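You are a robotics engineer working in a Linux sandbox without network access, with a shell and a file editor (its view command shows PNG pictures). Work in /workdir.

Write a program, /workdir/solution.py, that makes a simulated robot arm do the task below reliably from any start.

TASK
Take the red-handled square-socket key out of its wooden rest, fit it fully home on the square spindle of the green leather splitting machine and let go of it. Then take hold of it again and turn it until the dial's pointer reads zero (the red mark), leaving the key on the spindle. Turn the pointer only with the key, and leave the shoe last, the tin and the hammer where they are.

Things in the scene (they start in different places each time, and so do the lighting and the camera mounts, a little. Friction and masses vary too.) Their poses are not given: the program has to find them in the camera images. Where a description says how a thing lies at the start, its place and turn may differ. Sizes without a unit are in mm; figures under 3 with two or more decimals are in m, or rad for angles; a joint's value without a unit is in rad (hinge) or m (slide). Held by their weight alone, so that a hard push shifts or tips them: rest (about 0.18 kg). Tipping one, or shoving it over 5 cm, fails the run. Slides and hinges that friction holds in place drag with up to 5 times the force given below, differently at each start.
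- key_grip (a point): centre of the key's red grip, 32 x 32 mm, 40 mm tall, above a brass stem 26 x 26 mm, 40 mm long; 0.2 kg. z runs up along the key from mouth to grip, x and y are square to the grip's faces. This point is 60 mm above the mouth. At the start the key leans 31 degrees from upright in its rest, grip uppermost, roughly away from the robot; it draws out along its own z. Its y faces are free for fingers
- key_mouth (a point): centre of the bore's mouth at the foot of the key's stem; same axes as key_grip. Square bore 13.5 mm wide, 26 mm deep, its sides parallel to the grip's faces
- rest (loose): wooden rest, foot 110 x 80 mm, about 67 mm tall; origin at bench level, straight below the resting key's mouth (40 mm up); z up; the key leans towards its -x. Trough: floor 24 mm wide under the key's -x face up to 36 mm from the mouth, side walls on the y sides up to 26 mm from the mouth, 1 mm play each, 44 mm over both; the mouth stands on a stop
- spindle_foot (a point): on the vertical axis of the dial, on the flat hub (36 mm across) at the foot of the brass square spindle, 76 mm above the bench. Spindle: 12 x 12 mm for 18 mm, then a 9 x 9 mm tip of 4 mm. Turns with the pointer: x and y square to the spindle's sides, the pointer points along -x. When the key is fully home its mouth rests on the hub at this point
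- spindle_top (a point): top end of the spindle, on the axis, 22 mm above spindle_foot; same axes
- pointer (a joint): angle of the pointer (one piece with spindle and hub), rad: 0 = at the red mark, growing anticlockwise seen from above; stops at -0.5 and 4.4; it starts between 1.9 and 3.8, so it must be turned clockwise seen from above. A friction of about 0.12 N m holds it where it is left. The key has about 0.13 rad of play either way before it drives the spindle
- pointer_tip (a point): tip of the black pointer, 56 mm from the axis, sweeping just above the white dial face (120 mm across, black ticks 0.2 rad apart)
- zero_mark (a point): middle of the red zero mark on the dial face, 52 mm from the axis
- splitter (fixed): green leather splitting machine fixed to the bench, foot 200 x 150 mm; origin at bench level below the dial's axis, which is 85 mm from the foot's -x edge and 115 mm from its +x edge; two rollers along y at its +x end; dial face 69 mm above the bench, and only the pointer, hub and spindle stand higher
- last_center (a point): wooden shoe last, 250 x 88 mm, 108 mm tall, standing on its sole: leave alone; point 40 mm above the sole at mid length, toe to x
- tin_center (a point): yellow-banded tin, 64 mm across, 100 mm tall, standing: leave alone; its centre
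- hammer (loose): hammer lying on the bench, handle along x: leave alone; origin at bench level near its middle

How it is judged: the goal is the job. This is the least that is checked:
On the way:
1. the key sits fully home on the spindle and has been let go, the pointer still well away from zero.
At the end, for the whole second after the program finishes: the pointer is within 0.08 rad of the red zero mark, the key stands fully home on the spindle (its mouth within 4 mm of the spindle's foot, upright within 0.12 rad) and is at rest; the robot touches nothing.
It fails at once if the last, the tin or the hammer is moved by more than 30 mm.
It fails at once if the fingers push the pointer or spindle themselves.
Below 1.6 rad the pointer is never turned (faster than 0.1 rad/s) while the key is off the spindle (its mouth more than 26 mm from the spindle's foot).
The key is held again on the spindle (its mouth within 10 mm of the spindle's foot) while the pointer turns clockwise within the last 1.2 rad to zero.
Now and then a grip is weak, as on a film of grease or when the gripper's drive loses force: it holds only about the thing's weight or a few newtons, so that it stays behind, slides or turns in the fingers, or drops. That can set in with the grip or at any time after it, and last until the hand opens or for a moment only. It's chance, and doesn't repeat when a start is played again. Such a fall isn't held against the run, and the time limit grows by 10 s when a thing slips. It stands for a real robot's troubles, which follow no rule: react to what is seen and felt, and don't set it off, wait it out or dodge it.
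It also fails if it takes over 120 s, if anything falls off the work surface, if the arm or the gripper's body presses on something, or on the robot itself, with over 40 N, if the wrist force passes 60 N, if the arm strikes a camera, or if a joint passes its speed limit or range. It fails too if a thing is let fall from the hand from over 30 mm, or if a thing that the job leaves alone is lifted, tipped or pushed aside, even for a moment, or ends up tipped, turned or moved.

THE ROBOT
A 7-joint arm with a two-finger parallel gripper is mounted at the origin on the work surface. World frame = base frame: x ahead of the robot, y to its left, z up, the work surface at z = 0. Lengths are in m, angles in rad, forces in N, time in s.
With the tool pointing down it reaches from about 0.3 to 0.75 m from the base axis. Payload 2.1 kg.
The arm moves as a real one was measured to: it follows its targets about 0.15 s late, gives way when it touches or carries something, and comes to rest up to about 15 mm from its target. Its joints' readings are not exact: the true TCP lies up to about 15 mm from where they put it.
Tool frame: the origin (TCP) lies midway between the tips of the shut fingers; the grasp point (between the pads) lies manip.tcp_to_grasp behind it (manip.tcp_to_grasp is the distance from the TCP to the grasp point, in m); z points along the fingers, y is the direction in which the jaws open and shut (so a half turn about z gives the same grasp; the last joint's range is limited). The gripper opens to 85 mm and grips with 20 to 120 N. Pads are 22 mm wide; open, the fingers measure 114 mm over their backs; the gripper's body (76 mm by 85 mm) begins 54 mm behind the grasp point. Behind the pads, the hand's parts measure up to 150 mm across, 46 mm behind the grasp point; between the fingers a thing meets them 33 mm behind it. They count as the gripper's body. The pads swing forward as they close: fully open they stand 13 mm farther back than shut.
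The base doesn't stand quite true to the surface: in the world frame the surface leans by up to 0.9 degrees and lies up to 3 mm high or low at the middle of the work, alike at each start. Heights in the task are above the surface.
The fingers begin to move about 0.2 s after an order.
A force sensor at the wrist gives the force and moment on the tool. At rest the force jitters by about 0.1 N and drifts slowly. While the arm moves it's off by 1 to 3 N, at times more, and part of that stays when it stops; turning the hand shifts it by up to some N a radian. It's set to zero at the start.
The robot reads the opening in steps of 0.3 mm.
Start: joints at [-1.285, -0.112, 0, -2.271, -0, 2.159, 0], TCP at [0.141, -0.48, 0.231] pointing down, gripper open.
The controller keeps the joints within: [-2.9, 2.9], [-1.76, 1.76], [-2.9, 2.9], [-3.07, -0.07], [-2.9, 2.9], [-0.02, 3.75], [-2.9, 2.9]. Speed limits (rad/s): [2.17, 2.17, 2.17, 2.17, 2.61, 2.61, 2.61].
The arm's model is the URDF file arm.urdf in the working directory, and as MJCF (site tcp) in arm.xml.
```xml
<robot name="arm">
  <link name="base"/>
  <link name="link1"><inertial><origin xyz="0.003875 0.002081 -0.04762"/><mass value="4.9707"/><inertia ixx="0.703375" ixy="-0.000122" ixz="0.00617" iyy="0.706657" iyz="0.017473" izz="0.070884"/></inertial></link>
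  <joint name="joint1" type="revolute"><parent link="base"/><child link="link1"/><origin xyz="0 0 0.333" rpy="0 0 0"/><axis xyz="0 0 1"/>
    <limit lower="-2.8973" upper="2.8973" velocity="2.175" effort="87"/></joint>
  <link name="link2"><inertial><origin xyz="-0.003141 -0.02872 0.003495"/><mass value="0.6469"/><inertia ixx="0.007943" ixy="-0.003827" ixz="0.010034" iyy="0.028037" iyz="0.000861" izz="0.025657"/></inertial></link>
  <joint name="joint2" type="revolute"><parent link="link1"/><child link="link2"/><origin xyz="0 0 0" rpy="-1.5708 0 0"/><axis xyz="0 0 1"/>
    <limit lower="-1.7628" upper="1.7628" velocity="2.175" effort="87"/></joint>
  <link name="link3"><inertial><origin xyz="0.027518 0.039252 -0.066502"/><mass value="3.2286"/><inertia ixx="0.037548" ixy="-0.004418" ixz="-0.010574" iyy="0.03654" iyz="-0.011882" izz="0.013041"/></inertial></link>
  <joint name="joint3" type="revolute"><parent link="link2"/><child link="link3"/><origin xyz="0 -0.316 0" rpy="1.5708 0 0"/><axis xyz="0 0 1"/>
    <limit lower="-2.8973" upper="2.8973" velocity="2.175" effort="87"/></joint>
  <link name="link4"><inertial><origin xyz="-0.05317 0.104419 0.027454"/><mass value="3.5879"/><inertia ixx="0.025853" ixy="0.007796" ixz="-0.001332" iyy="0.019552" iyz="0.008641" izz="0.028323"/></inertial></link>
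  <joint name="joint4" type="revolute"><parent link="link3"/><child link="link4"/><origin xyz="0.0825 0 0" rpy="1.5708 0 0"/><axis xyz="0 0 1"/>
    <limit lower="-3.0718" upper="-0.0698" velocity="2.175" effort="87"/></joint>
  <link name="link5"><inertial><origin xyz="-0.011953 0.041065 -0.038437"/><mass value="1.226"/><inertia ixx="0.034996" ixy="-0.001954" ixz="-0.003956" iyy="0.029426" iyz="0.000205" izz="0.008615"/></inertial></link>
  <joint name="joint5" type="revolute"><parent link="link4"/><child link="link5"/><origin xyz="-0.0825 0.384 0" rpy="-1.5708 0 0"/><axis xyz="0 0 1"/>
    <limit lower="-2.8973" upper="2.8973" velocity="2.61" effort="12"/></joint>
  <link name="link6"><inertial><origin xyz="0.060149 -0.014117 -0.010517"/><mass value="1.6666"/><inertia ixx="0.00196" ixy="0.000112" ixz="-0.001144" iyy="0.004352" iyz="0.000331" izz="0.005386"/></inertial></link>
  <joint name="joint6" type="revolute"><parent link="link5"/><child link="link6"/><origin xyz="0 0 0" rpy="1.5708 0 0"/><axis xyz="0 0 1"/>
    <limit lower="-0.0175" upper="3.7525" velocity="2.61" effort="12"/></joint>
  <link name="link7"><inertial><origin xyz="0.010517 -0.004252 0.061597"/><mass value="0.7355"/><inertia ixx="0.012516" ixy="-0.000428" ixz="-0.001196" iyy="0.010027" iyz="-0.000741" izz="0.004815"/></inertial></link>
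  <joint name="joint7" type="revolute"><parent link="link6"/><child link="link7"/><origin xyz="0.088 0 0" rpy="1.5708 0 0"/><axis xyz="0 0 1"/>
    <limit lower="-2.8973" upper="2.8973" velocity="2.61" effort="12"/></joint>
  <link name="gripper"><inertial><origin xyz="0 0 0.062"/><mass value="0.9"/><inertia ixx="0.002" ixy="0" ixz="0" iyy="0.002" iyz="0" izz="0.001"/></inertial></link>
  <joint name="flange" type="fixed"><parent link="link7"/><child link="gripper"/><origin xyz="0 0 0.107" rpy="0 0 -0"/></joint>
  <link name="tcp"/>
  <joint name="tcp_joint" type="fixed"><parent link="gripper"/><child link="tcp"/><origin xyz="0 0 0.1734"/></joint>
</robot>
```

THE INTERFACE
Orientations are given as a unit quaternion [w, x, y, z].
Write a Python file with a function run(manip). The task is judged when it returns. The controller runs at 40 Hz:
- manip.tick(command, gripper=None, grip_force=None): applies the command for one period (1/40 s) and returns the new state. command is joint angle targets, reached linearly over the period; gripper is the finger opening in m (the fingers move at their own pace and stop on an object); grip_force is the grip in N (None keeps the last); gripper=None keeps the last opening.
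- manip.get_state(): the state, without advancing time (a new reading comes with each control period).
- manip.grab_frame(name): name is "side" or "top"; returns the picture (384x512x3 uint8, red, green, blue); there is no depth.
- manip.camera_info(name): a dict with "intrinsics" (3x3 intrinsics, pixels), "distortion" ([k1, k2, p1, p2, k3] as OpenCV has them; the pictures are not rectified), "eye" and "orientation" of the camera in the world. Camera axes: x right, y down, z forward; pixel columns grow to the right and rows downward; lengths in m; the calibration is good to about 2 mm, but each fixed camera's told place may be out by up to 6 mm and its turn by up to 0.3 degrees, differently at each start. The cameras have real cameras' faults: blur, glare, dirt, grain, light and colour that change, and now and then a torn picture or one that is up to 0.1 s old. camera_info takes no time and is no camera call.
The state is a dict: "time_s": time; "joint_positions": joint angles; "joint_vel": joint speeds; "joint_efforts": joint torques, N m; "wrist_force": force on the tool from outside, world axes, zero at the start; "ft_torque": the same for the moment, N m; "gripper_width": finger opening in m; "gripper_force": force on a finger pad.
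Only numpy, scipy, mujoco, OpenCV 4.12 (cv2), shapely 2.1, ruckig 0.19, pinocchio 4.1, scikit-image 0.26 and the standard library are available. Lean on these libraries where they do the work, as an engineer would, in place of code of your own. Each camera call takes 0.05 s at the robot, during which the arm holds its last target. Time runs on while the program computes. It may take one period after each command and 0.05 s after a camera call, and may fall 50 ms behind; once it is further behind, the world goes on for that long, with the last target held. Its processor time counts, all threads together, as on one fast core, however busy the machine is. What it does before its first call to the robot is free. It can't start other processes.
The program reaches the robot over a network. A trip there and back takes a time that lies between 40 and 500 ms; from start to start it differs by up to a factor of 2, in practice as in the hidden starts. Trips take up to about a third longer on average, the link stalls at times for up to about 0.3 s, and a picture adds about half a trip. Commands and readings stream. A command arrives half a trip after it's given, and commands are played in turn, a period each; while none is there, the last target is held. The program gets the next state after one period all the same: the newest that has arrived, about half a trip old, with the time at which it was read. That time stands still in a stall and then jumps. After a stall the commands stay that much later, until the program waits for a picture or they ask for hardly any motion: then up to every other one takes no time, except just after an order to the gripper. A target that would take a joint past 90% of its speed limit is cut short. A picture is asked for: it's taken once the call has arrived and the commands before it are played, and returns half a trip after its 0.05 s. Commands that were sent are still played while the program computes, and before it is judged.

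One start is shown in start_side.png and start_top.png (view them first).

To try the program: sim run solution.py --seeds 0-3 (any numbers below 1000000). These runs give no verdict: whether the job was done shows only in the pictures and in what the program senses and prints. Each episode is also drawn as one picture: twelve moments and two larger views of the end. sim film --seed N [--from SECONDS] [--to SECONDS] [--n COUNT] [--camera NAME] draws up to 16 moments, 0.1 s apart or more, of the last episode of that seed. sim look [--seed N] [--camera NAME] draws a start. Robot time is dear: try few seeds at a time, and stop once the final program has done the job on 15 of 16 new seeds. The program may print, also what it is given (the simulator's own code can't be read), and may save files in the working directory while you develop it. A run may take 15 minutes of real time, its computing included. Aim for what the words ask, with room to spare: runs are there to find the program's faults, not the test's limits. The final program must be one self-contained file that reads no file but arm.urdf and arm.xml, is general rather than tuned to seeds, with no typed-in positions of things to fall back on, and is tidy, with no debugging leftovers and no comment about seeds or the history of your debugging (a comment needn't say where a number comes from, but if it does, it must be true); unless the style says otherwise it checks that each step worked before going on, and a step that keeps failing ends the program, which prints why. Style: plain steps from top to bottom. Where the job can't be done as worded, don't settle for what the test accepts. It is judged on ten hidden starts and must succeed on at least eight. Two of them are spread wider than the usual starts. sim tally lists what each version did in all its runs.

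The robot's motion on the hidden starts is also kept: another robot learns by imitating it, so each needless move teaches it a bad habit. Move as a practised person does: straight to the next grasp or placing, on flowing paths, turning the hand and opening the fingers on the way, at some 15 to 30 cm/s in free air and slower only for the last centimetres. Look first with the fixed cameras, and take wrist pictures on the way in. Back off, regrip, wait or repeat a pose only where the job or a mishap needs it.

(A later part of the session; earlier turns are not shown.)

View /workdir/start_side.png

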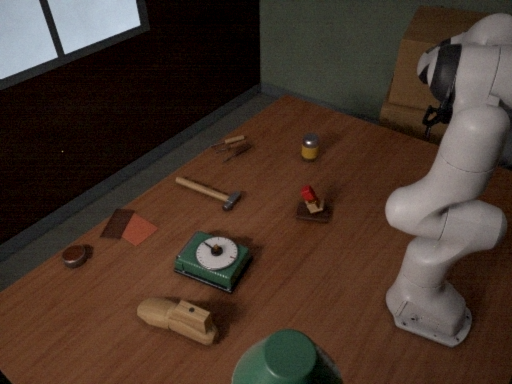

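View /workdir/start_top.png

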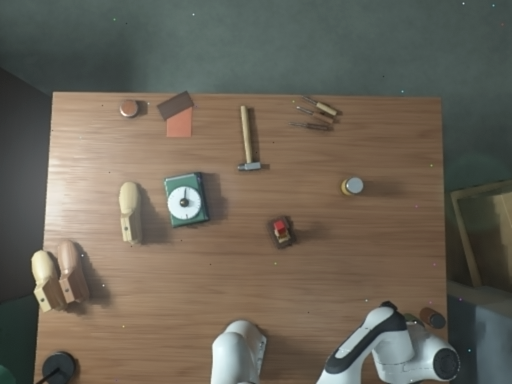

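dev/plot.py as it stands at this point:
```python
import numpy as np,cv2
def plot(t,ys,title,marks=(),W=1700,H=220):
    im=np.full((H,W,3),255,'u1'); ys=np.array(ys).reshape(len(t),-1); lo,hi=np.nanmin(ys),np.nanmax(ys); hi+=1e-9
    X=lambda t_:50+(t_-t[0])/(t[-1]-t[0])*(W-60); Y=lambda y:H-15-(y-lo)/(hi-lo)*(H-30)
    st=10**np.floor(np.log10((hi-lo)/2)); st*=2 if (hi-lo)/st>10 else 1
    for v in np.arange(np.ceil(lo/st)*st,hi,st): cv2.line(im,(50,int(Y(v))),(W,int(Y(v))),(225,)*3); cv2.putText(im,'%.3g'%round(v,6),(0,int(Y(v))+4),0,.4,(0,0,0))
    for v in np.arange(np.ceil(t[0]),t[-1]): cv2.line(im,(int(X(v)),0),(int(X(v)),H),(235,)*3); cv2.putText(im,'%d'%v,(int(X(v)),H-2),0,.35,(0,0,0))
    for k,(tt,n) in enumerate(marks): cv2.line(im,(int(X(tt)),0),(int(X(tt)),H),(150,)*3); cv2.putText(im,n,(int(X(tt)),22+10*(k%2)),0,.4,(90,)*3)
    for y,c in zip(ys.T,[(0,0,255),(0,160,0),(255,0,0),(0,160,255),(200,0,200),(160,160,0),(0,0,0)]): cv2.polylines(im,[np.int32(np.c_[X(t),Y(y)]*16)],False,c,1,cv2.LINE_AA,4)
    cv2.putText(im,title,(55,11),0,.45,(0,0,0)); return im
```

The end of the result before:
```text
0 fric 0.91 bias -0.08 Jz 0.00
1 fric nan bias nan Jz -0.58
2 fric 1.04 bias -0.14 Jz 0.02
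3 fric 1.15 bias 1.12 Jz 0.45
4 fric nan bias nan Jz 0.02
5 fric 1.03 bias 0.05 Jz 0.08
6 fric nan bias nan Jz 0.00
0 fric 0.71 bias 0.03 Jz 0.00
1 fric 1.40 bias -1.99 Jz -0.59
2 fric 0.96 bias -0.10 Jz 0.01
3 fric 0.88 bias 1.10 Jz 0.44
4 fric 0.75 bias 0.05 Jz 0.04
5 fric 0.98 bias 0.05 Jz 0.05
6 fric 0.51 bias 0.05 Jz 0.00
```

```bash
cd /workdir; cat > dev/arm.txt <<'E'
# ---------------------------------------------------------------- the arm

DT = 1 / 40
Q_LOW = np.array([-2.9, -1.76, -2.9, -3.07, -2.9, -0.02, -2.9])
Q_HIGH = np.array([2.9, 1.76, 2.9, -0.07, 2.9, 3.75, 2.9])
JOINT_SPEED = np.array([1.0, 1.0, 1.0, 1.0, 1.4, 1.4, 1.5])
# The arm is soft: springs and dampers at the joints and at the flange, against dry friction.
JOINT_SPRING = np.diag([40.0, 30, 50, 25, 35, 25, 10])
JOINT_DAMPER = np.diag([4.0, 6, 5, 5, 3, 2, 1])
FLANGE_SPRING = np.diag([750.0, 750, 750, 15, 15, 15])
FLANGE_DAMPER = np.diag([37.0, 37, 37, 2, 2, 2])
JOINT_FRICTION = np.array([0.8, 1.15, 0.85, 0.92, 0.68, 0.92, 0.48])
SAG_WEIGHT = 2.8          # N at the hand that the arm does not hold up by itself
FLANGE_TO_TCP = 0.1734


class Arm:
    """Kinematics of the grasp point, and a servo that makes the soft arm follow a reference."""

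    def __init__(self, manip):
        self.model = mujoco.MjModel.from_xml_path("arm.xml")
        self.data = mujoco.MjData(self.model)
        self.manip = manip
        self.state = manip.get_state()
        self.q = np.array(self.state["joint_positions"])    # the reference
        self.sent = deque([self.q] * 24, maxlen=24)
        self.forces = deque([self.state["wrist_force"]] * 8, maxlen=8)
        self.trim = np.zeros(7)         # integral of the tracking error
        self.drag = np.zeros(7)         # which way each joint's friction is being overcome, -1..1
        self.load = 0.0                 # weight carried, N
        self.fingers = {}

    def pose(self, q):
        """Position and rotation of the grasp point."""
        self.data.qpos[:] = q
        mujoco.mj_kinematics(self.model, self.data)
        R = self.data.site_xmat[0].reshape(3, 3).copy()
        return self.data.site_xpos[0] - self.manip.tcp_to_grasp * R[:, 2], R

    def jacobian(self, point):
        """Jacobian of a point on the hand, in the posture last given to pose()."""
        J = np.zeros((6, 7))
        mujoco.mj_comPos(self.model, self.data)
        mujoco.mj_jac(self.model, self.data, J[:3], J[3:], point, self.model.site_bodyid[0])
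        return J

    def solve(self, p, R, q=None):
        """Joint angles near q that put the grasp point at (p, R), with joint 3 left as it is."""
        q = np.array(self.q if q is None else q)
        for _ in range(40):
            at, turn = self.pose(q)
            error = np.r_[p - at, Rotation.from_matrix(R @ turn.T).as_rotvec()]
            if abs(error).max() < 2e-5:
                return q
            J = self.jacobian(at)
            J[:, 2] = 0
            dq = J.T @ np.linalg.solve(J @ J.T + 1e-5 * np.eye(6), error)
            q = np.clip(q + dq / max(1, abs(dq).max() / 0.4), Q_LOW + 0.06, Q_HIGH - 0.06)
        raise OutOfReach(f"the arm cannot reach {np.round(p, 3)}")

    def measured(self):
        return self.pose(self.state["joint_positions"])

    def force(self, ticks=4):
        return np.mean(list(self.forces)[-ticks:], axis=0)

    def step(self, q, push=None):
        """One period along the reference. With a push (N) the hand leans on what it touches."""
        speed = (q - self.q) / DT
        p, R = self.pose(q)
        J = self.jacobian(p)
        flange = self.jacobian(p - (FLANGE_TO_TCP - self.manip.tcp_to_grasp) * R[:, 2])
        spring = JOINT_SPRING + flange.T @ FLANGE_SPRING @ flange
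        damper = JOINT_DAMPER + flange.T @ FLANGE_DAMPER @ flange
        nudge = np.zeros(7)
        if push is None:
            # Readings are late by a varying time: compare with the nearest recent reference.
            errors = np.array(self.sent)[:-7] - self.state["joint_positions"]
            error = errors[np.argmin(np.linalg.norm(errors @ J[:3].T, axis=1))]
            calm = np.exp(-(np.linalg.norm(self.sent[-1] - self.sent[-12]) / 0.1) ** 2)
            nudge = GAIN * DT * calm * np.clip(error, -0.02, 0.02)
            self.trim = np.clip(self.trim + nudge, -0.04, 0.04)
        self.drag = np.clip(self.drag + np.clip((q - self.q + nudge) / DAHL, -0.35, 0.35), -1, 1)
        force = (SAG_WEIGHT + self.load) * UP + (0 if push is None else push)
        torque = JOINT_FRICTION * self.drag + damper @ speed + J[:3].T @ force
        target = q + self.trim + np.linalg.solve(spring, torque)
        self.state = self.manip.tick(np.clip(target, Q_LOW + 0.02, Q_HIGH - 0.02), **self.fingers)
        self.q, self.fingers = q, {}
        self.sent.append(q)
        self.forces.append(self.state["wrist_force"])

    def hold(self, seconds, push=None):
        for _ in range(round(seconds / DT)):
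            self.step(self.q, push)

    def move(self, *legs, blend=0.5, stop=None, push=None):
        """Flow through (joint angles, hand speed) legs. Returns True if stop() cut it short."""
        points, times = [self.q], [0.0]
        for q, speed in legs:
            way = [self.pose(points[-1] + u * (q - points[-1]))[0] for u in np.linspace(0, 1, 6)]
            length = np.linalg.norm(np.diff(way, axis=0), axis=1).sum()
            times.append(times[-1] + max(length / speed, (abs(q - points[-1]) / JOINT_SPEED).max(), DT))
            points.append(q)
        half = round(blend / DT / 2)
        t = np.arange(-2 * half + 1, times[-1] / DT + 2 * half) * DT
        path = np.array([np.convolve(np.interp(t, times, joint), np.hanning(2 * half + 1) / half, "valid")
                         for joint in np.transpose(points)]).T
        for q in path:
            self.step(q, push)
            if stop and stop():
                return True
        return False
E
cat > dev/sur.py <<'E'
import numpy as np, mujoco, sys
from collections import deque
from scipy.spatial.transform import Rotation
UP=np.array([0,0,1.]); GAIN=1.2; DAHL=.0006
class OutOfReach(Exception): pass
exec(open('/workdir/dev/arm.txt').read())
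rz=lambda a:Rotation.from_rotvec([0,0,a]).as_matrix(); ry=lambda a:Rotation.from_rotvec([0,a,0]).as_matrix()
class Fake:
    tcp_to_grasp=.0187
    def __init__(s,rng,q0,sp,az,KinT,mouthT):
        x=open('/workdir/arm.xml').read(); mu=rng.uniform(.2,.7); s.mu=mu
        fr=np.array([.85,1.25,.92,1.,.73,.98,.51])*rng.uniform(.85,1.15,7)
        for j in range(7): x=x.replace('name="joint%d"'%(j+1),'name="joint%d" frictionloss="%f" solreffriction="0.004 1" solimpfriction=".99 .999 .001"'%(j+1,fr[j]))
        qq=Rotation.from_matrix(KinT).as_quat(scalar_first=True); f=lambda v:' '.join(map(str,v))
        G=''.join('<geom type="box" pos="%s" size="%s"/>'%(f(np.array(p)/1e3),f(np.array(z)/1e3)) for p,z in[((9.875,0,13),(3.125,13,13)),((-9.875,0,13),(3.125,13,13)),((0,9.875,13),(6.75,3.125,13)),((0,-9.875,13),(6.75,3.125,13))])
        x=x.replace('<site name="tcp" pos="0 0 0.1734"/>','<site name="tcp" pos="0 0 0.1734"/><body name="key" pos="%s" quat="%s"><inertial pos="0 0 .04" mass=".2" diaginertia="1e-4 1e-4 1e-4"/>%s</body>'%(f(mouthT+[0,0,.1547]),f(qq),G))
        x=x.replace('<worldbody>','<option timestep="0.00125" integrator="implicitfast" cone="elliptic"/><default><geom friction="%f" solref=".005 1"/></default><worldbody><body pos="%s" euler="0 0 %f"><geom type="box" pos="0 0 -.005" size=".018 .018 .005"/><geom type="box" pos="0 0 .009" size=".006 .006 .009"/><geom type="box" pos="0 0 .02" size=".0045 .0045 .002"/></body>'%(mu,f(sp),az))
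        s.m=mujoco.MjModel.from_xml_string(x); s.d=mujoco.MjData(s.m); s.d.qpos[:]=q0; mujoco.mj_forward(s.m,s.d)
        s.lag=rng.integers(8,19); s.cmds=deque([q0]*(s.lag//2+1)); s.prev=q0; s.rng=rng; s.sag=rng.uniform(2.2,3.4); s.F=np.zeros(3); s.states=deque([s.read()]*(s.lag-s.lag//2)); s.log=[]; s.key=s.m.body('key').id; s.hand=s.m.body('gripper').id
    def read(s): return dict(time_s=s.d.time,joint_positions=s.d.qpos+s.rng.normal(0,1e-5,7),joint_vel=s.d.qvel.copy(),wrist_force=s.F+[.4,-.3,-2]+s.rng.normal(0,.25,3),gripper_width=.031)
    def get_state(s): return s.states[0]
    def tick(s,c,**k):
        s.cmds.append(c.copy()); c=s.cmds.popleft(); m,d=s.m,s.d; J=np.zeros((6,7)); Jg=np.zeros((3,7))
        mujoco.mj_jac(m,d,J[:3],J[3:],d.xpos[s.hand],s.hand); mujoco.mj_jac(m,d,Jg,None,d.xipos[s.key],s.hand)
        K=JOINT_SPRING+J.T@FLANGE_SPRING@J; D=JOINT_DAMPER+J.T@FLANGE_DAMPER@J; b=Jg[2]*(s.sag+1.96)
        for i in range(20):
            d.qfrc_applied[:]=K@(s.prev+(c-s.prev)*(i+1)/20-d.qpos)-D@d.qvel+d.qfrc_bias-b; mujoco.mj_step(m,d)
        mujoco.mj_rnePostConstraint(m,d); s.F=d.cfrc_ext[s.key,3:].copy(); s.prev=c
        s.log.append(np.r_[d.time,d.xpos[s.key],s.F]); s.states.append(s.read()); return s.states.popleft()
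class K0:
    tcp_to_grasp=.0187
    def get_state(s): return dict(joint_positions=np.array([0,.2,0,-2,0,2.2,0.]),wrist_force=np.zeros(3))
def setup(seed,beta=np.radians(40)):
    rng=np.random.default_rng(seed); sp=np.array([rng.uniform(.42,.6),rng.uniform(-.25,.25),.076]); az=np.radians(rng.uniform(200,290))
    KinT=(ry(beta)@np.diag([-1,1,-1])).T; mouthT=KinT@[0,0,-.062]; R=rz(az)@KinT.T; a=Arm(K0())
    q0=a.solve(sp+[-.05,.1,.15]-R@mouthT,R); tilt=Rotation.from_rotvec(rng.normal(0,.015,3)).as_matrix()
    f=Fake(rng,q0,sp,az+rng.normal(0,.025),KinT@tilt,mouthT); arm=Arm(f); arm.load=2
    return rng,f,arm,sp,R,mouthT
E
cat > dev/s1.py <<'E'
import sys; sys.path.insert(0,'dev')
import sur; from sur import *; from plot import plot; import cv2
def trial(seed):
    rng,f,arm,sp,R,mT=setup(seed); at=lambda m:arm.solve(m-R@mT,R); off=np.r_[rng.normal(0,.006,2),0]
    arm.move((at(sp+off+[0,0,.047]),.25)); arm.hold(.4); n=len(f.log)
    arm.move((at(sp+[0,0,.034]),.04),(at(sp+[0,0,.0]),.015),blend=.3,stop=lambda:f.log[-1][3]<sp[2]+.0225)
    L=np.array(f.log); return (L[-1,1:3]-sp[:2])*1e3,L[n:],sp
for sur.GAIN,sur.DAHL in[(0,.0006),(1.2,.0006),(1.2,.0002),(2,.0006),(2,.0002),(2,.002)]:
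    o=[trial(i) for i in range(16)]; e=np.linalg.norm([a[0] for a in o],axis=1); print(sur.GAIN,sur.DAHL,np.sort(e).round(1),np.mean([a[1][-1,0]-a[1][0,0] for a in o]))
E
python dev/s1.py
```

```text
0 0.0006 [0.2 0.4 0.5 0.6 0.6 0.7 0.8 0.9 1.  1.1 1.3 1.5 1.7 1.8 2.5 3.3] 1.5187500000001595
1.2 0.0006 [0.5 0.5 0.6 0.6 0.7 1.  1.1 1.1 1.3 1.3 1.3 1.5 2.  2.1 2.4 2.5] 1.6031250000001727
1.2 0.0002 [0.4 0.4 0.5 0.5 0.6 0.9 0.9 1.1 1.2 1.2 1.2 1.5 1.7 2.1 2.3 2.5] 1.6015625000001725
2 0.0006 [0.6 1.1 1.3 1.3 1.4 1.5 1.5 1.6 1.7 1.7 2.1 2.1 2.2 2.3 2.6 3.5] 1.6015625000001723
2 0.0002 [0.5 1.  1.2 1.3 1.4 1.4 1.5 1.5 1.6 1.8 1.9 2.1 2.1 2.1 2.4 3.3] 1.5937500000001712
2 0.002 [0.4 1.  1.4 1.4 1.5 1.6 1.6 1.7 1.8 2.3 2.3 2.4 2.4 3.  3.5 3.6] 1.6062500000001732
```

```bash
cd /workdir; cat > dev/s2.py <<'E'
import sys; sys.path.insert(0,'dev')
import sur; from sur import *; from plot import plot; import cv2
I=[]
for seed in range(4):
    rng,f,arm,sp,R,mT=setup(seed); at=lambda m:arm.solve(m-R@mT,R); off=np.r_[rng.normal(0,.006,2),0]
    rec=[]; st=arm.step
    def step(q,push=None):
        st(q,push); p,B=arm.pose(q); rec.append(np.r_[p+B@mT,arm.trim,arm.drag])
    arm.step=step
    arm.move((at(sp+off+[0,0,.047]),.25)); arm.hold(.4)
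    arm.move((at(sp+[0,0,.034]),.04),(at(sp+[0,0,.0]),.015),blend=.3,stop=lambda:f.log[-1][3]<sp[2]+.0225)
    L=np.array(f.log); r=np.array(rec); e=L[:,1:4]-np.roll(r[:,:3],f.lag//2+1,0)
    I+=[np.hstack([plot(L[:,0],np.clip(e*1e3,-6,6),'e lag%d'%f.lag,W=600,H=300),plot(L[:,0],r[:,3:10],'trim',W=600,H=300),plot(L[:,0],r[:,10:],'drag',W=600,H=300)])]
cv2.imwrite('/tmp/z.png',np.vstack(I))
E
python dev/s2.py
```

View /tmp/z.png

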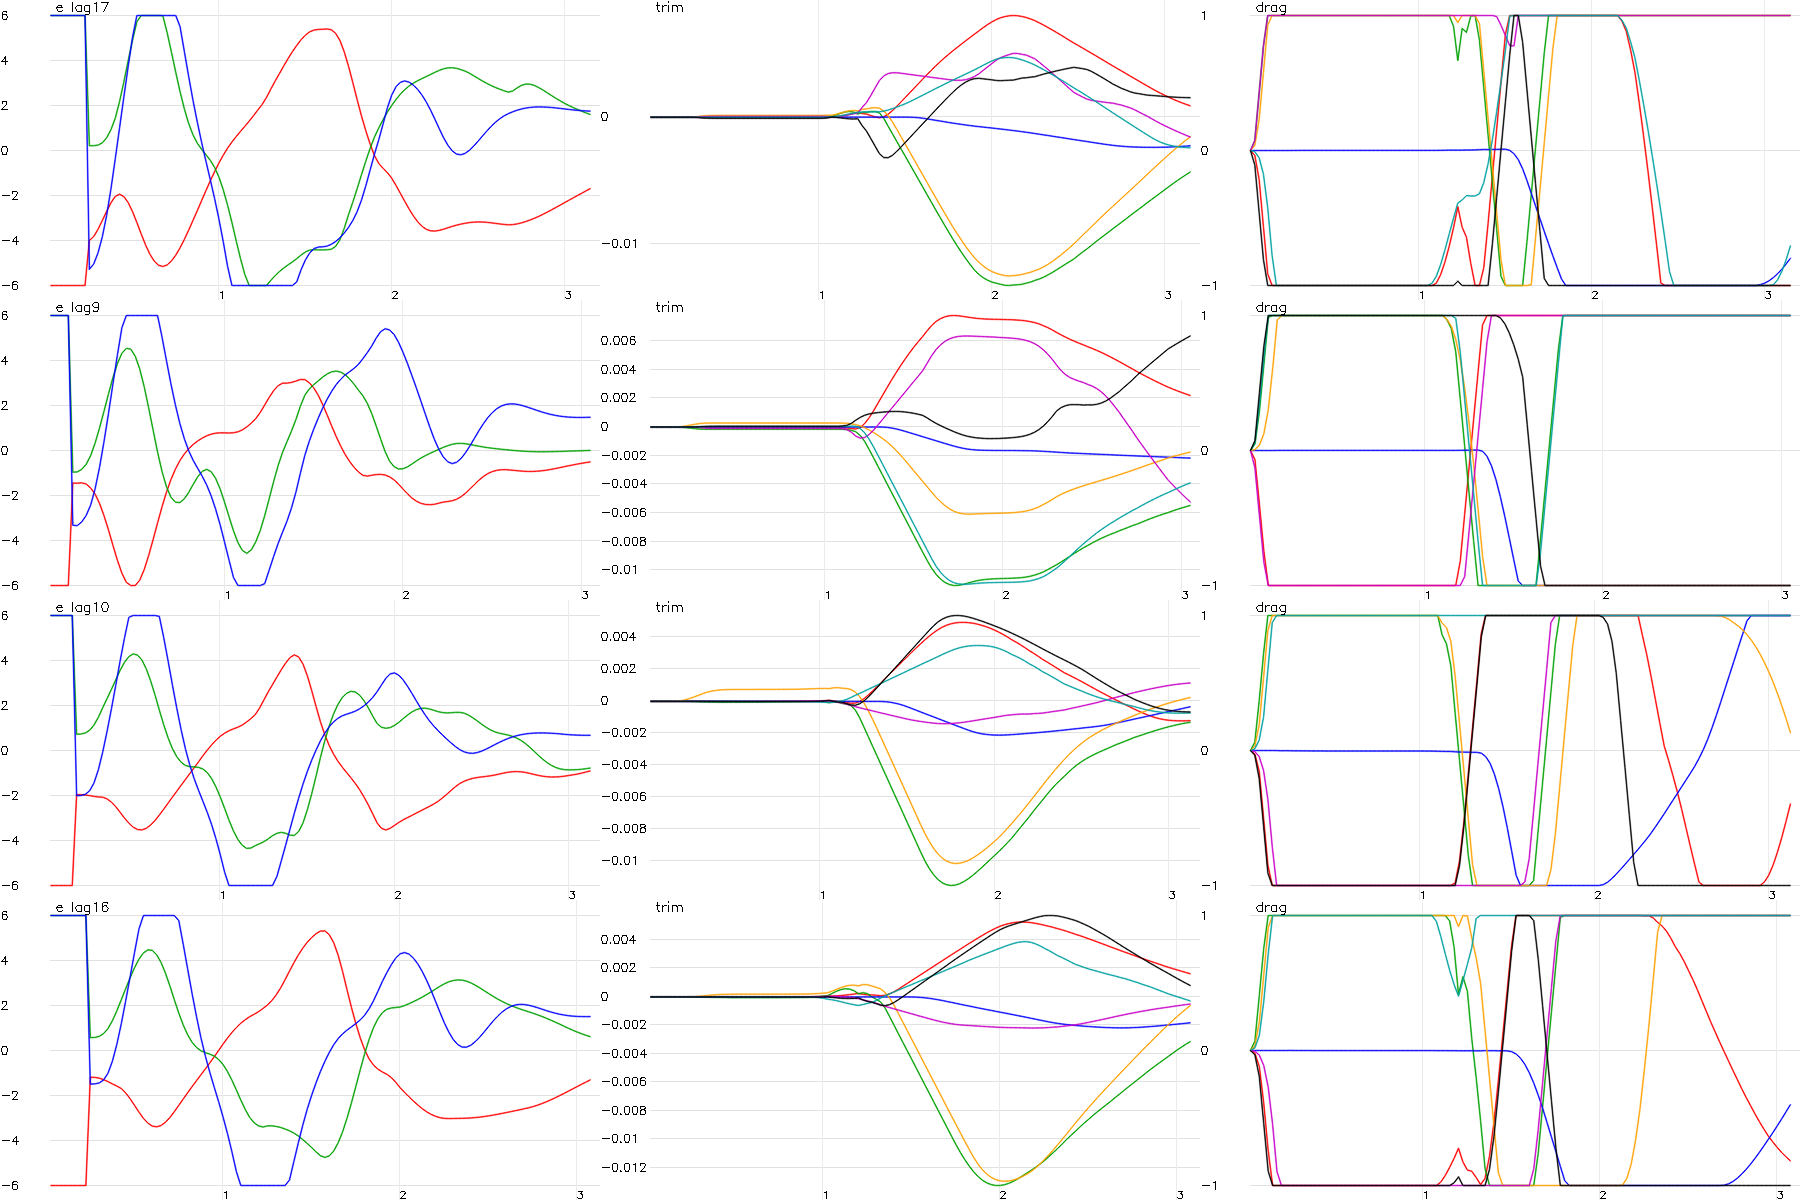

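```bash
cd /workdir; python - <<'E'
s=open('dev/arm.txt').read()
s=s.replace("""        nudge = np.zeros(7)
""","""        inertia = np.zeros(7)
        mujoco.mj_crb(self.model, self.data)
        mujoco.mj_mulM(self.model, self.data, inertia, np.clip((speed - self.speed) / DT, -4, 4))
        nudge = np.zeros(7)
""").replace("damper @ speed +","damper @ speed + inertia +").replace("self.q, self.fingers = q, {}","self.q, self.speed, self.fingers = q, speed, {}").replace("        self.trim = np.zeros(7) ","        self.speed = np.zeros(7)\n        self.trim = np.zeros(7) ").replace("self.sent[-12]) / 0.1)","self.sent[0]) / 0.1)")
open('dev/arm.txt','w').write(s)
E
python dev/s1.py; python dev/s2.py
```

View /tmp/z.png

```text
0 0.0006 [0.1 0.2 0.2 0.3 0.4 0.4 0.5 0.6 0.7 0.8 0.8 1.1 1.3 1.3 1.3 2.3] 1.5109375000001584
1.2 0.0006 [0.1 0.1 0.1 0.1 0.3 0.3 0.3 0.4 0.5 0.5 0.6 0.8 0.8 1.  1.1 2.2] 1.5171875000001591
1.2 0.0002 [0.  0.  0.1 0.1 0.1 0.3 0.3 0.3 0.4 0.5 0.5 0.6 0.7 1.  1.  2.2] 1.515625000000159
2 0.0006 [0.1 0.2 0.2 0.2 0.2 0.3 0.4 0.4 0.5 0.6 0.7 0.7 0.7 0.8 0.9 2.2] 1.5062500000001575
2 0.0002 [0.2 0.3 0.3 0.3 0.3 0.3 0.3 0.4 0.4 0.5 0.6 0.7 0.7 0.7 0.9 2.2] 1.5109375000001584
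2 0.002 [0.2 0.2 0.2 0.2 0.4 0.5 0.5 0.5 0.6 0.7 0.7 0.8 0.8 0.9 0.9 2.2] 1.5109375000001584
```

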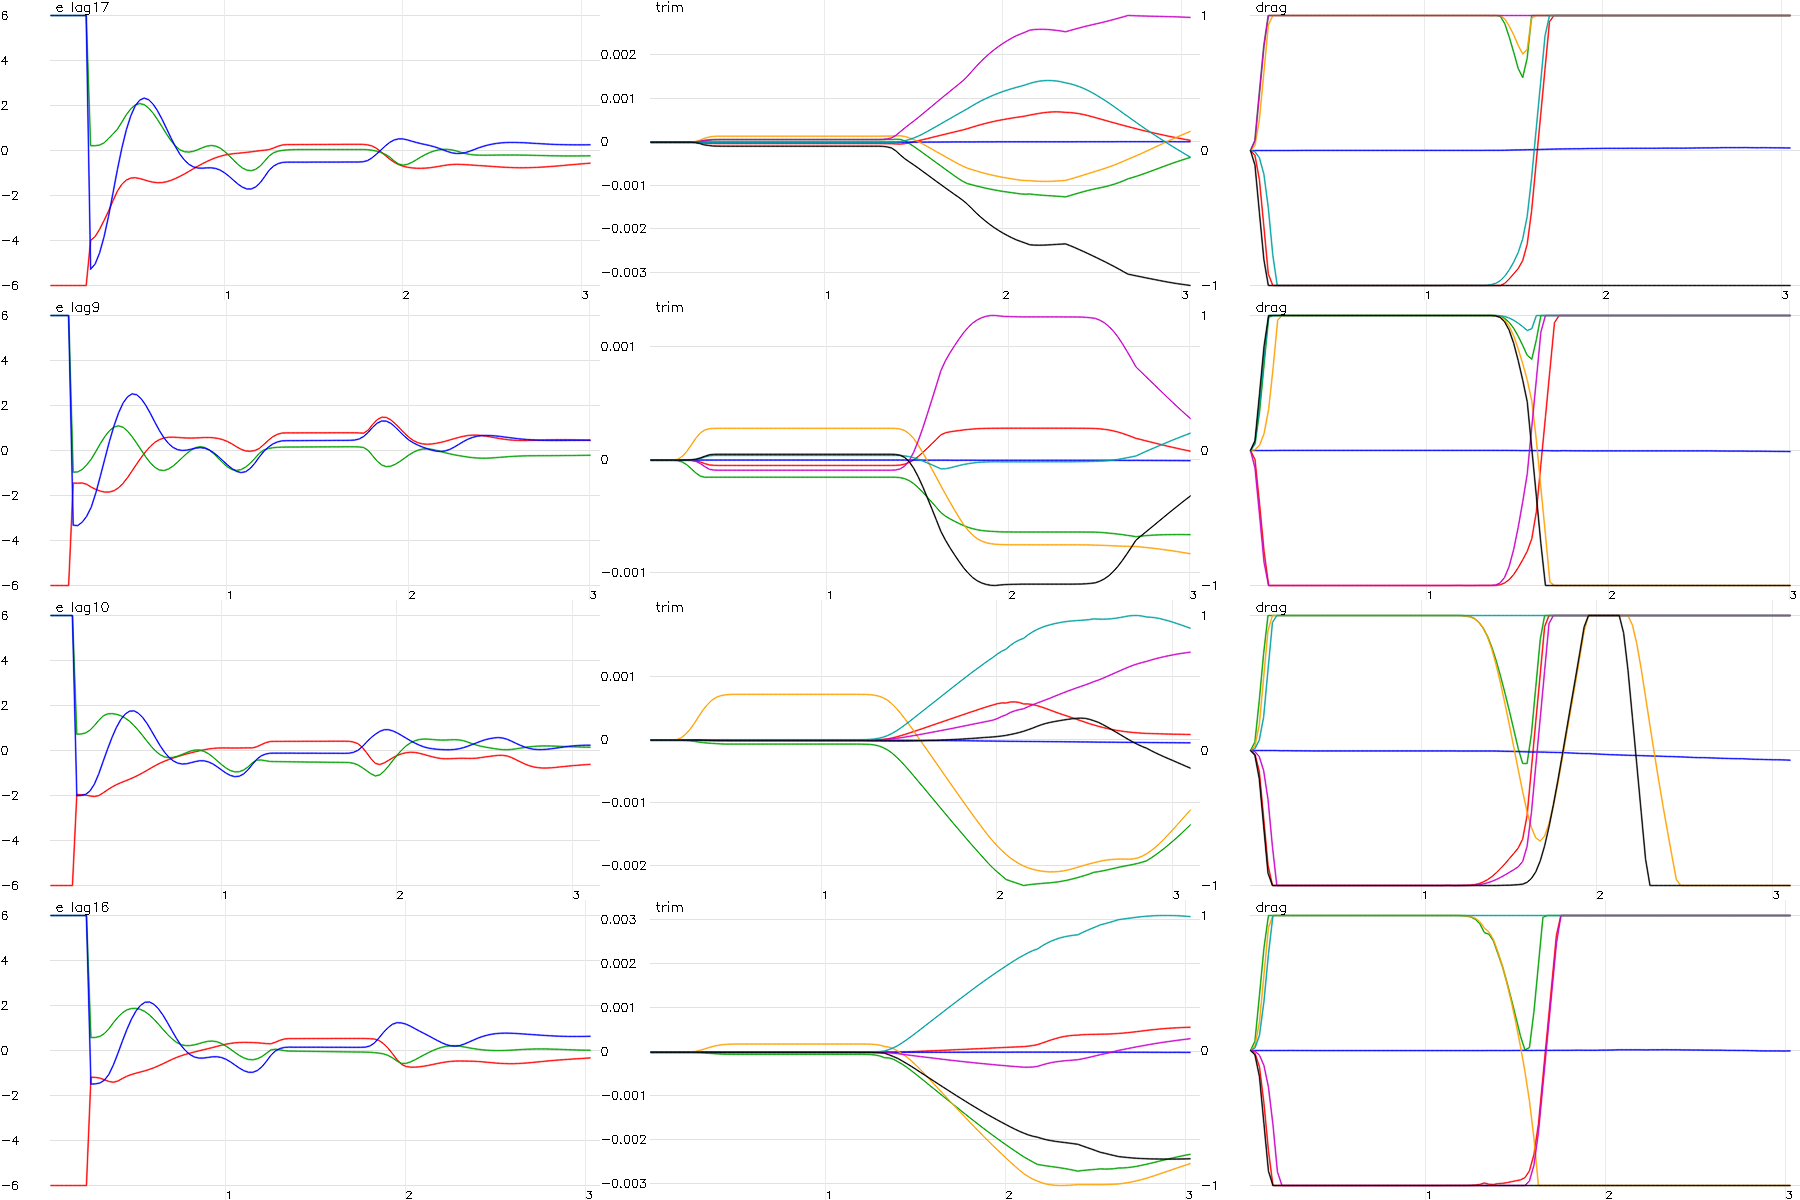

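```bash
cd /workdir; sed -i 's/GAIN=1.2; DAHL=.0006/GAIN=1.5; DAHL=.0004/' dev/sur.py; cat > dev/s3.py <<'E'
import sys; sys.path.insert(0,'dev')
import sur; from sur import *; from plot import plot; import cv2
from multiprocessing import Pool
def trial(a):
    seed,(F,hz,grow,mu,r0),sig=a
    rng,f,arm,sp,R,mT=setup(seed); at=lambda m:arm.solve(m-R@mT,R); off=np.r_[rng.normal(0,.006,2),0]
    def mouth(): p,B=arm.measured(); return p+B@mT
    arm.move((at(sp+off+[0,0,.047]),.25)); arm.hold(.4); n=len(f.log); base=arm.force(8)
    err=rng.normal(0,sig,3); top=sp+err+[0,0,.022]
    press=lambda:(arm.force(2)-base)[2]
    arm.move((at(top+[0,0,.012]),.04),(at(top-[0,0,.03]),.015),blend=.3,stop=lambda:press()>2)
    t0=f.d.time; c=top.copy(); level=mouth()[2]; t=0; p,B=arm.pose(arm.q); z=(p+B@mT)[2]
    while mouth()[2]>top[2]-.011:
        m=mouth()
        if m[2]<level-.0025: level=m[2]-.0015; c=m.copy(); t=0
        t+=DT; r=min(r0*t/.3,r0+grow*t); a=2*np.pi*hz*t; z+=.15*(m[2]-z)
        arm.step(at(np.array([c[0]+r*np.cos(a),c[1]+r*np.sin(a),z])),push=F*min(t/.3,1)*mu*np.array([-np.sin(a),np.cos(a),0])-F*UP)
        if f.d.time-t0>9: break
    L=np.array(f.log)[n:]
    return f.d.time-t0,L,sp,err
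if __name__=='__main__':
  with Pool(4) as P:
    for par in eval(sys.argv[1]):
        for sig in(.001,.002):
            o=P.map(trial,[(i,par,sig) for i in range(40)]); T=np.array([a[0] for a in o]); print(par,sig,'direct',(T==0).sum(),'fail',(T>9).sum(),'mean %.1f'%T.mean(),np.percentile(T,[50,75,90]).round(1),'Fmax %.0f'%max(abs(a[1][:,4:]).max() for a in o))
    I=[]
    for T,L,sp,err in o[:24]:
        im=np.full((300,300,3),255,'u1'); X=lambda v:np.int32(150+v*25e3)
        for h in(.00075,.00225): cv2.rectangle(im,(X(-h),X(-h)),(X(h),X(h)),(0,0,0))
        for a,b in zip(L,L[1:]):
            d=sp[2]+.022-a[3]; cv2.line(im,X(a[1:3]-sp[:2]),X(b[1:3]-sp[:2]),(200,200,200) if d<-.0005 else (0,0,255) if d<.002 else (0,160,0) if d<.005 else (255,0,0))
        cv2.putText(im,'%.1f'%T,(5,20),0,.6,(0,0,0)); I.append(im)
    cv2.imwrite('/tmp/z.png',np.vstack([np.hstack(I[i:i+6]) for i in range(0,24,6)]))
E
OMP_NUM_THREADS=1 python dev/s3.py "[(5,1,.001,0,.001),(5,1,.001,.3,.0005),(3,1,.001,.3,.0005),(7,1,.001,.3,.0005),(5,1.5,.001,.3,.0005),(5,.7,.0007,.3,.0005),(5,1.2,.0008,.3,.0008)]"
```

View /tmp/z.png

```text
(5, 1, 0.001, 0, 0.001) 0.001 direct 7 fail 1 mean 3.7 [3.7 5.3 8.1] Fmax 61
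(5, 1, 0.001, 0, 0.001) 0.002 direct 1 fail 9 mean 6.0 [6.5 8.4 9. ] Fmax 134
(5, 1, 0.001, 0.3, 0.0005) 0.001 direct 7 fail 0 mean 2.9 [2.8 4.3 5.6] Fmax 65
(5, 1, 0.001, 0.3, 0.0005) 0.002 direct 1 fail 5 mean 4.9 [4.7 6.5 9. ] Fmax 72
(3, 1, 0.001, 0.3, 0.0005) 0.001 direct 7 fail 0 mean 3.0 [3.2 4.1 5.8] Fmax 40
(3, 1, 0.001, 0.3, 0.0005) 0.002 direct 1 fail 4 mean 5.2 [5.2 6.8 8.8] Fmax 57
(7, 1, 0.001, 0.3, 0.0005) 0.001 direct 7 fail 3 mean 3.1 [2.4 4.3 6.5] Fmax 69
(7, 1, 0.001, 0.3, 0.0005) 0.002 direct 1 fail 6 mean 5.1 [4.6 8.1 9. ] Fmax 113
(5, 1.5, 0.001, 0.3, 0.0005) 0.001 direct 7 fail 1 mean 2.8 [2.6 3.8 4.9] Fmax 107
(5, 1.5, 0.001, 0.3, 0.0005) 0.002 direct 1 fail 4 mean 4.4 [3.9 5.9 7.8] Fmax 73
(5, 0.7, 0.0007, 0.3, 0.0005) 0.001 direct 7 fail 4 mean 3.8 [3.4 6.  7.8] Fmax 55
(5, 0.7, 0.0007, 0.3, 0.0005) 0.002 direct 1 fail 13 mean 6.1 [6.5 9.  9. ] Fmax 49
(5, 1.2, 0.0008, 0.3, 0.0008) 0.001 direct 7 fail 1 mean 2.8 [2.7 3.9 5.3] Fmax 50
(5, 1.2, 0.0008, 0.3, 0.0008) 0.002 direct 1 fail 8 mean 4.9 [4.6 6.6 9. ] Fmax 61
```

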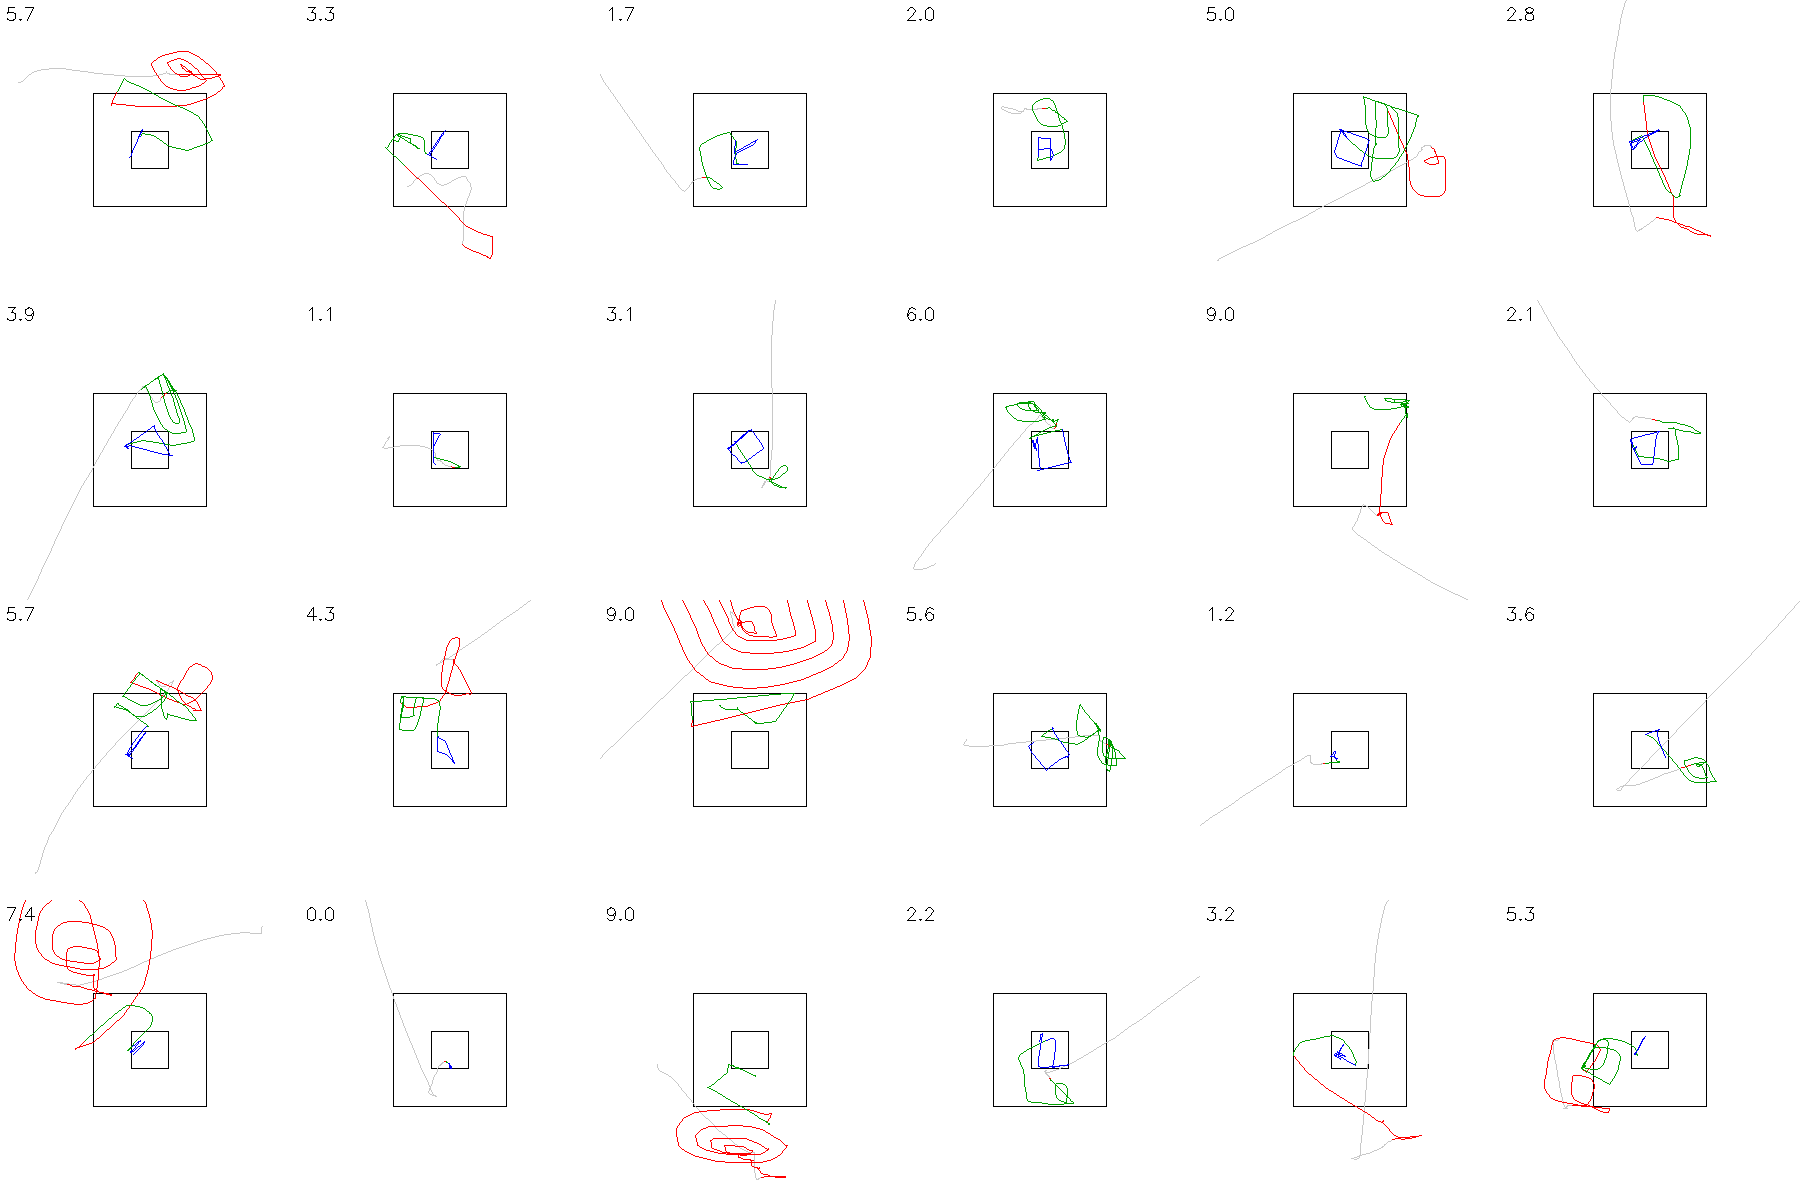

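```bash
cd /workdir; python - <<'E'
s=open('dev/s3.py').read()
a=s.index("    t0=f.d.time"); b=s.index("    L=np.array(f.log)[n:]")
s=s[:a]+"""    t0=f.d.time; c=top.copy(); level=mouth()[2]; t=0; p,B=arm.pose(arm.q); z=(p+B@mT)[2]; tr=deque(maxlen=round(40/hz)); caught=False; ph=0; a=0
    while mouth()[2]>top[2]-.009:
        m=mouth(); tr.append(m)
        if m[2]<level-.0025: caught=True
        t+=DT; amp=r0+(0 if caught else grow*t); r=amp*(1-abs(1-2*(t/per%1))); a=2*np.pi*hz*t; z+=.15*(m[2]-z)
        if len(tr)==tr.maxlen: c+=g*DT*((np.max(tr,0)+np.min(tr,0))/2-c)
        arm.step(at(np.array([c[0]+r*np.cos(a),c[1]+r*np.sin(a),z])),push=F*min(t/.3,1)*mu*np.array([-np.sin(a),np.cos(a),0])-F*UP)
        if f.d.time-t0>9: break
"""+s[b:]
s=s.replace("(F,hz,grow,mu,r0)","(F,hz,grow,mu,r0,per,g)")
open('dev/s4.py','w').write(s)
E
OMP_NUM_THREADS=1 python dev/s4.py "[(4,1.5,.0006,.3,.003,3,0),(4,1.5,.0006,.3,.003,3,1),(4,1.5,.0006,.3,.004,3,.5),(4,1.5,.0006,.3,.004,2.3,1),(4,1.5,.0006,.15,.004,3,1),(3,1.5,.0006,.3,.004,3,1),(4,2,.0006,.3,.004,2.3,1),(4,1.5,.0006,.3,.004,3,1)]"
```

View /tmp/z.png

```text
(4, 1.5, 0.0006, 0.3, 0.003, 3, 0) 0.001 direct 8 fail 3 mean 2.3 [1.9 2.3 6. ] Fmax 52
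(4, 1.5, 0.0006, 0.3, 0.003, 3, 0) 0.002 direct 1 fail 11 mean 4.4 [2.8 9.  9. ] Fmax 65
(4, 1.5, 0.0006, 0.3, 0.003, 3, 1) 0.001 direct 8 fail 1 mean 2.3 [1.9 2.4 5.2] Fmax 50
(4, 1.5, 0.0006, 0.3, 0.003, 3, 1) 0.002 direct 1 fail 7 mean 4.0 [2.6 6.  9. ] Fmax 107
(4, 1.5, 0.0006, 0.3, 0.004, 3, 0.5) 0.001 direct 8 fail 1 mean 2.0 [1.7 2.3 3.7] Fmax 62
(4, 1.5, 0.0006, 0.3, 0.004, 3, 0.5) 0.002 direct 1 fail 4 mean 3.4 [2.4 3.  9. ] Fmax 74
(4, 1.5, 0.0006, 0.3, 0.004, 2.3, 1) 0.001 direct 8 fail 3 mean 2.2 [1.7 2.5 4.4] Fmax 59
(4, 1.5, 0.0006, 0.3, 0.004, 2.3, 1) 0.002 direct 1 fail 6 mean 3.7 [2.4 4.8 9. ] Fmax 73
(4, 1.5, 0.0006, 0.15, 0.004, 3, 1) 0.001 direct 8 fail 1 mean 2.0 [1.9 2.4 2.9] Fmax 45
(4, 1.5, 0.0006, 0.15, 0.004, 3, 1) 0.002 direct 1 fail 6 mean 4.0 [2.5 5.8 9. ] Fmax 57
(3, 1.5, 0.0006, 0.3, 0.004, 3, 1) 0.001 direct 8 fail 0 mean 2.1 [2.1 2.6 3.7] Fmax 74
(3, 1.5, 0.0006, 0.3, 0.004, 3, 1) 0.002 direct 1 fail 2 mean 3.4 [2.9 3.6 6. ] Fmax 65
(4, 2, 0.0006, 0.3, 0.004, 2.3, 1) 0.001 direct 8 fail 1 mean 1.8 [1.7 2.1 2.8] Fmax 101
(4, 2, 0.0006, 0.3, 0.004, 2.3, 1) 0.002 direct 1 fail 4 mean 3.2 [2.4 3.3 7.6] Fmax 132
(4, 1.5, 0.0006, 0.3, 0.004, 3, 1) 0.001 direct 8 fail 1 mean 2.0 [1.7 2.3 3.1] Fmax 47
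(4, 1.5, 0.0006, 0.3, 0.004, 3, 1) 0.002 direct 1 fail 4 mean 3.3 [2.4 3.3 8.5] Fmax 91
```

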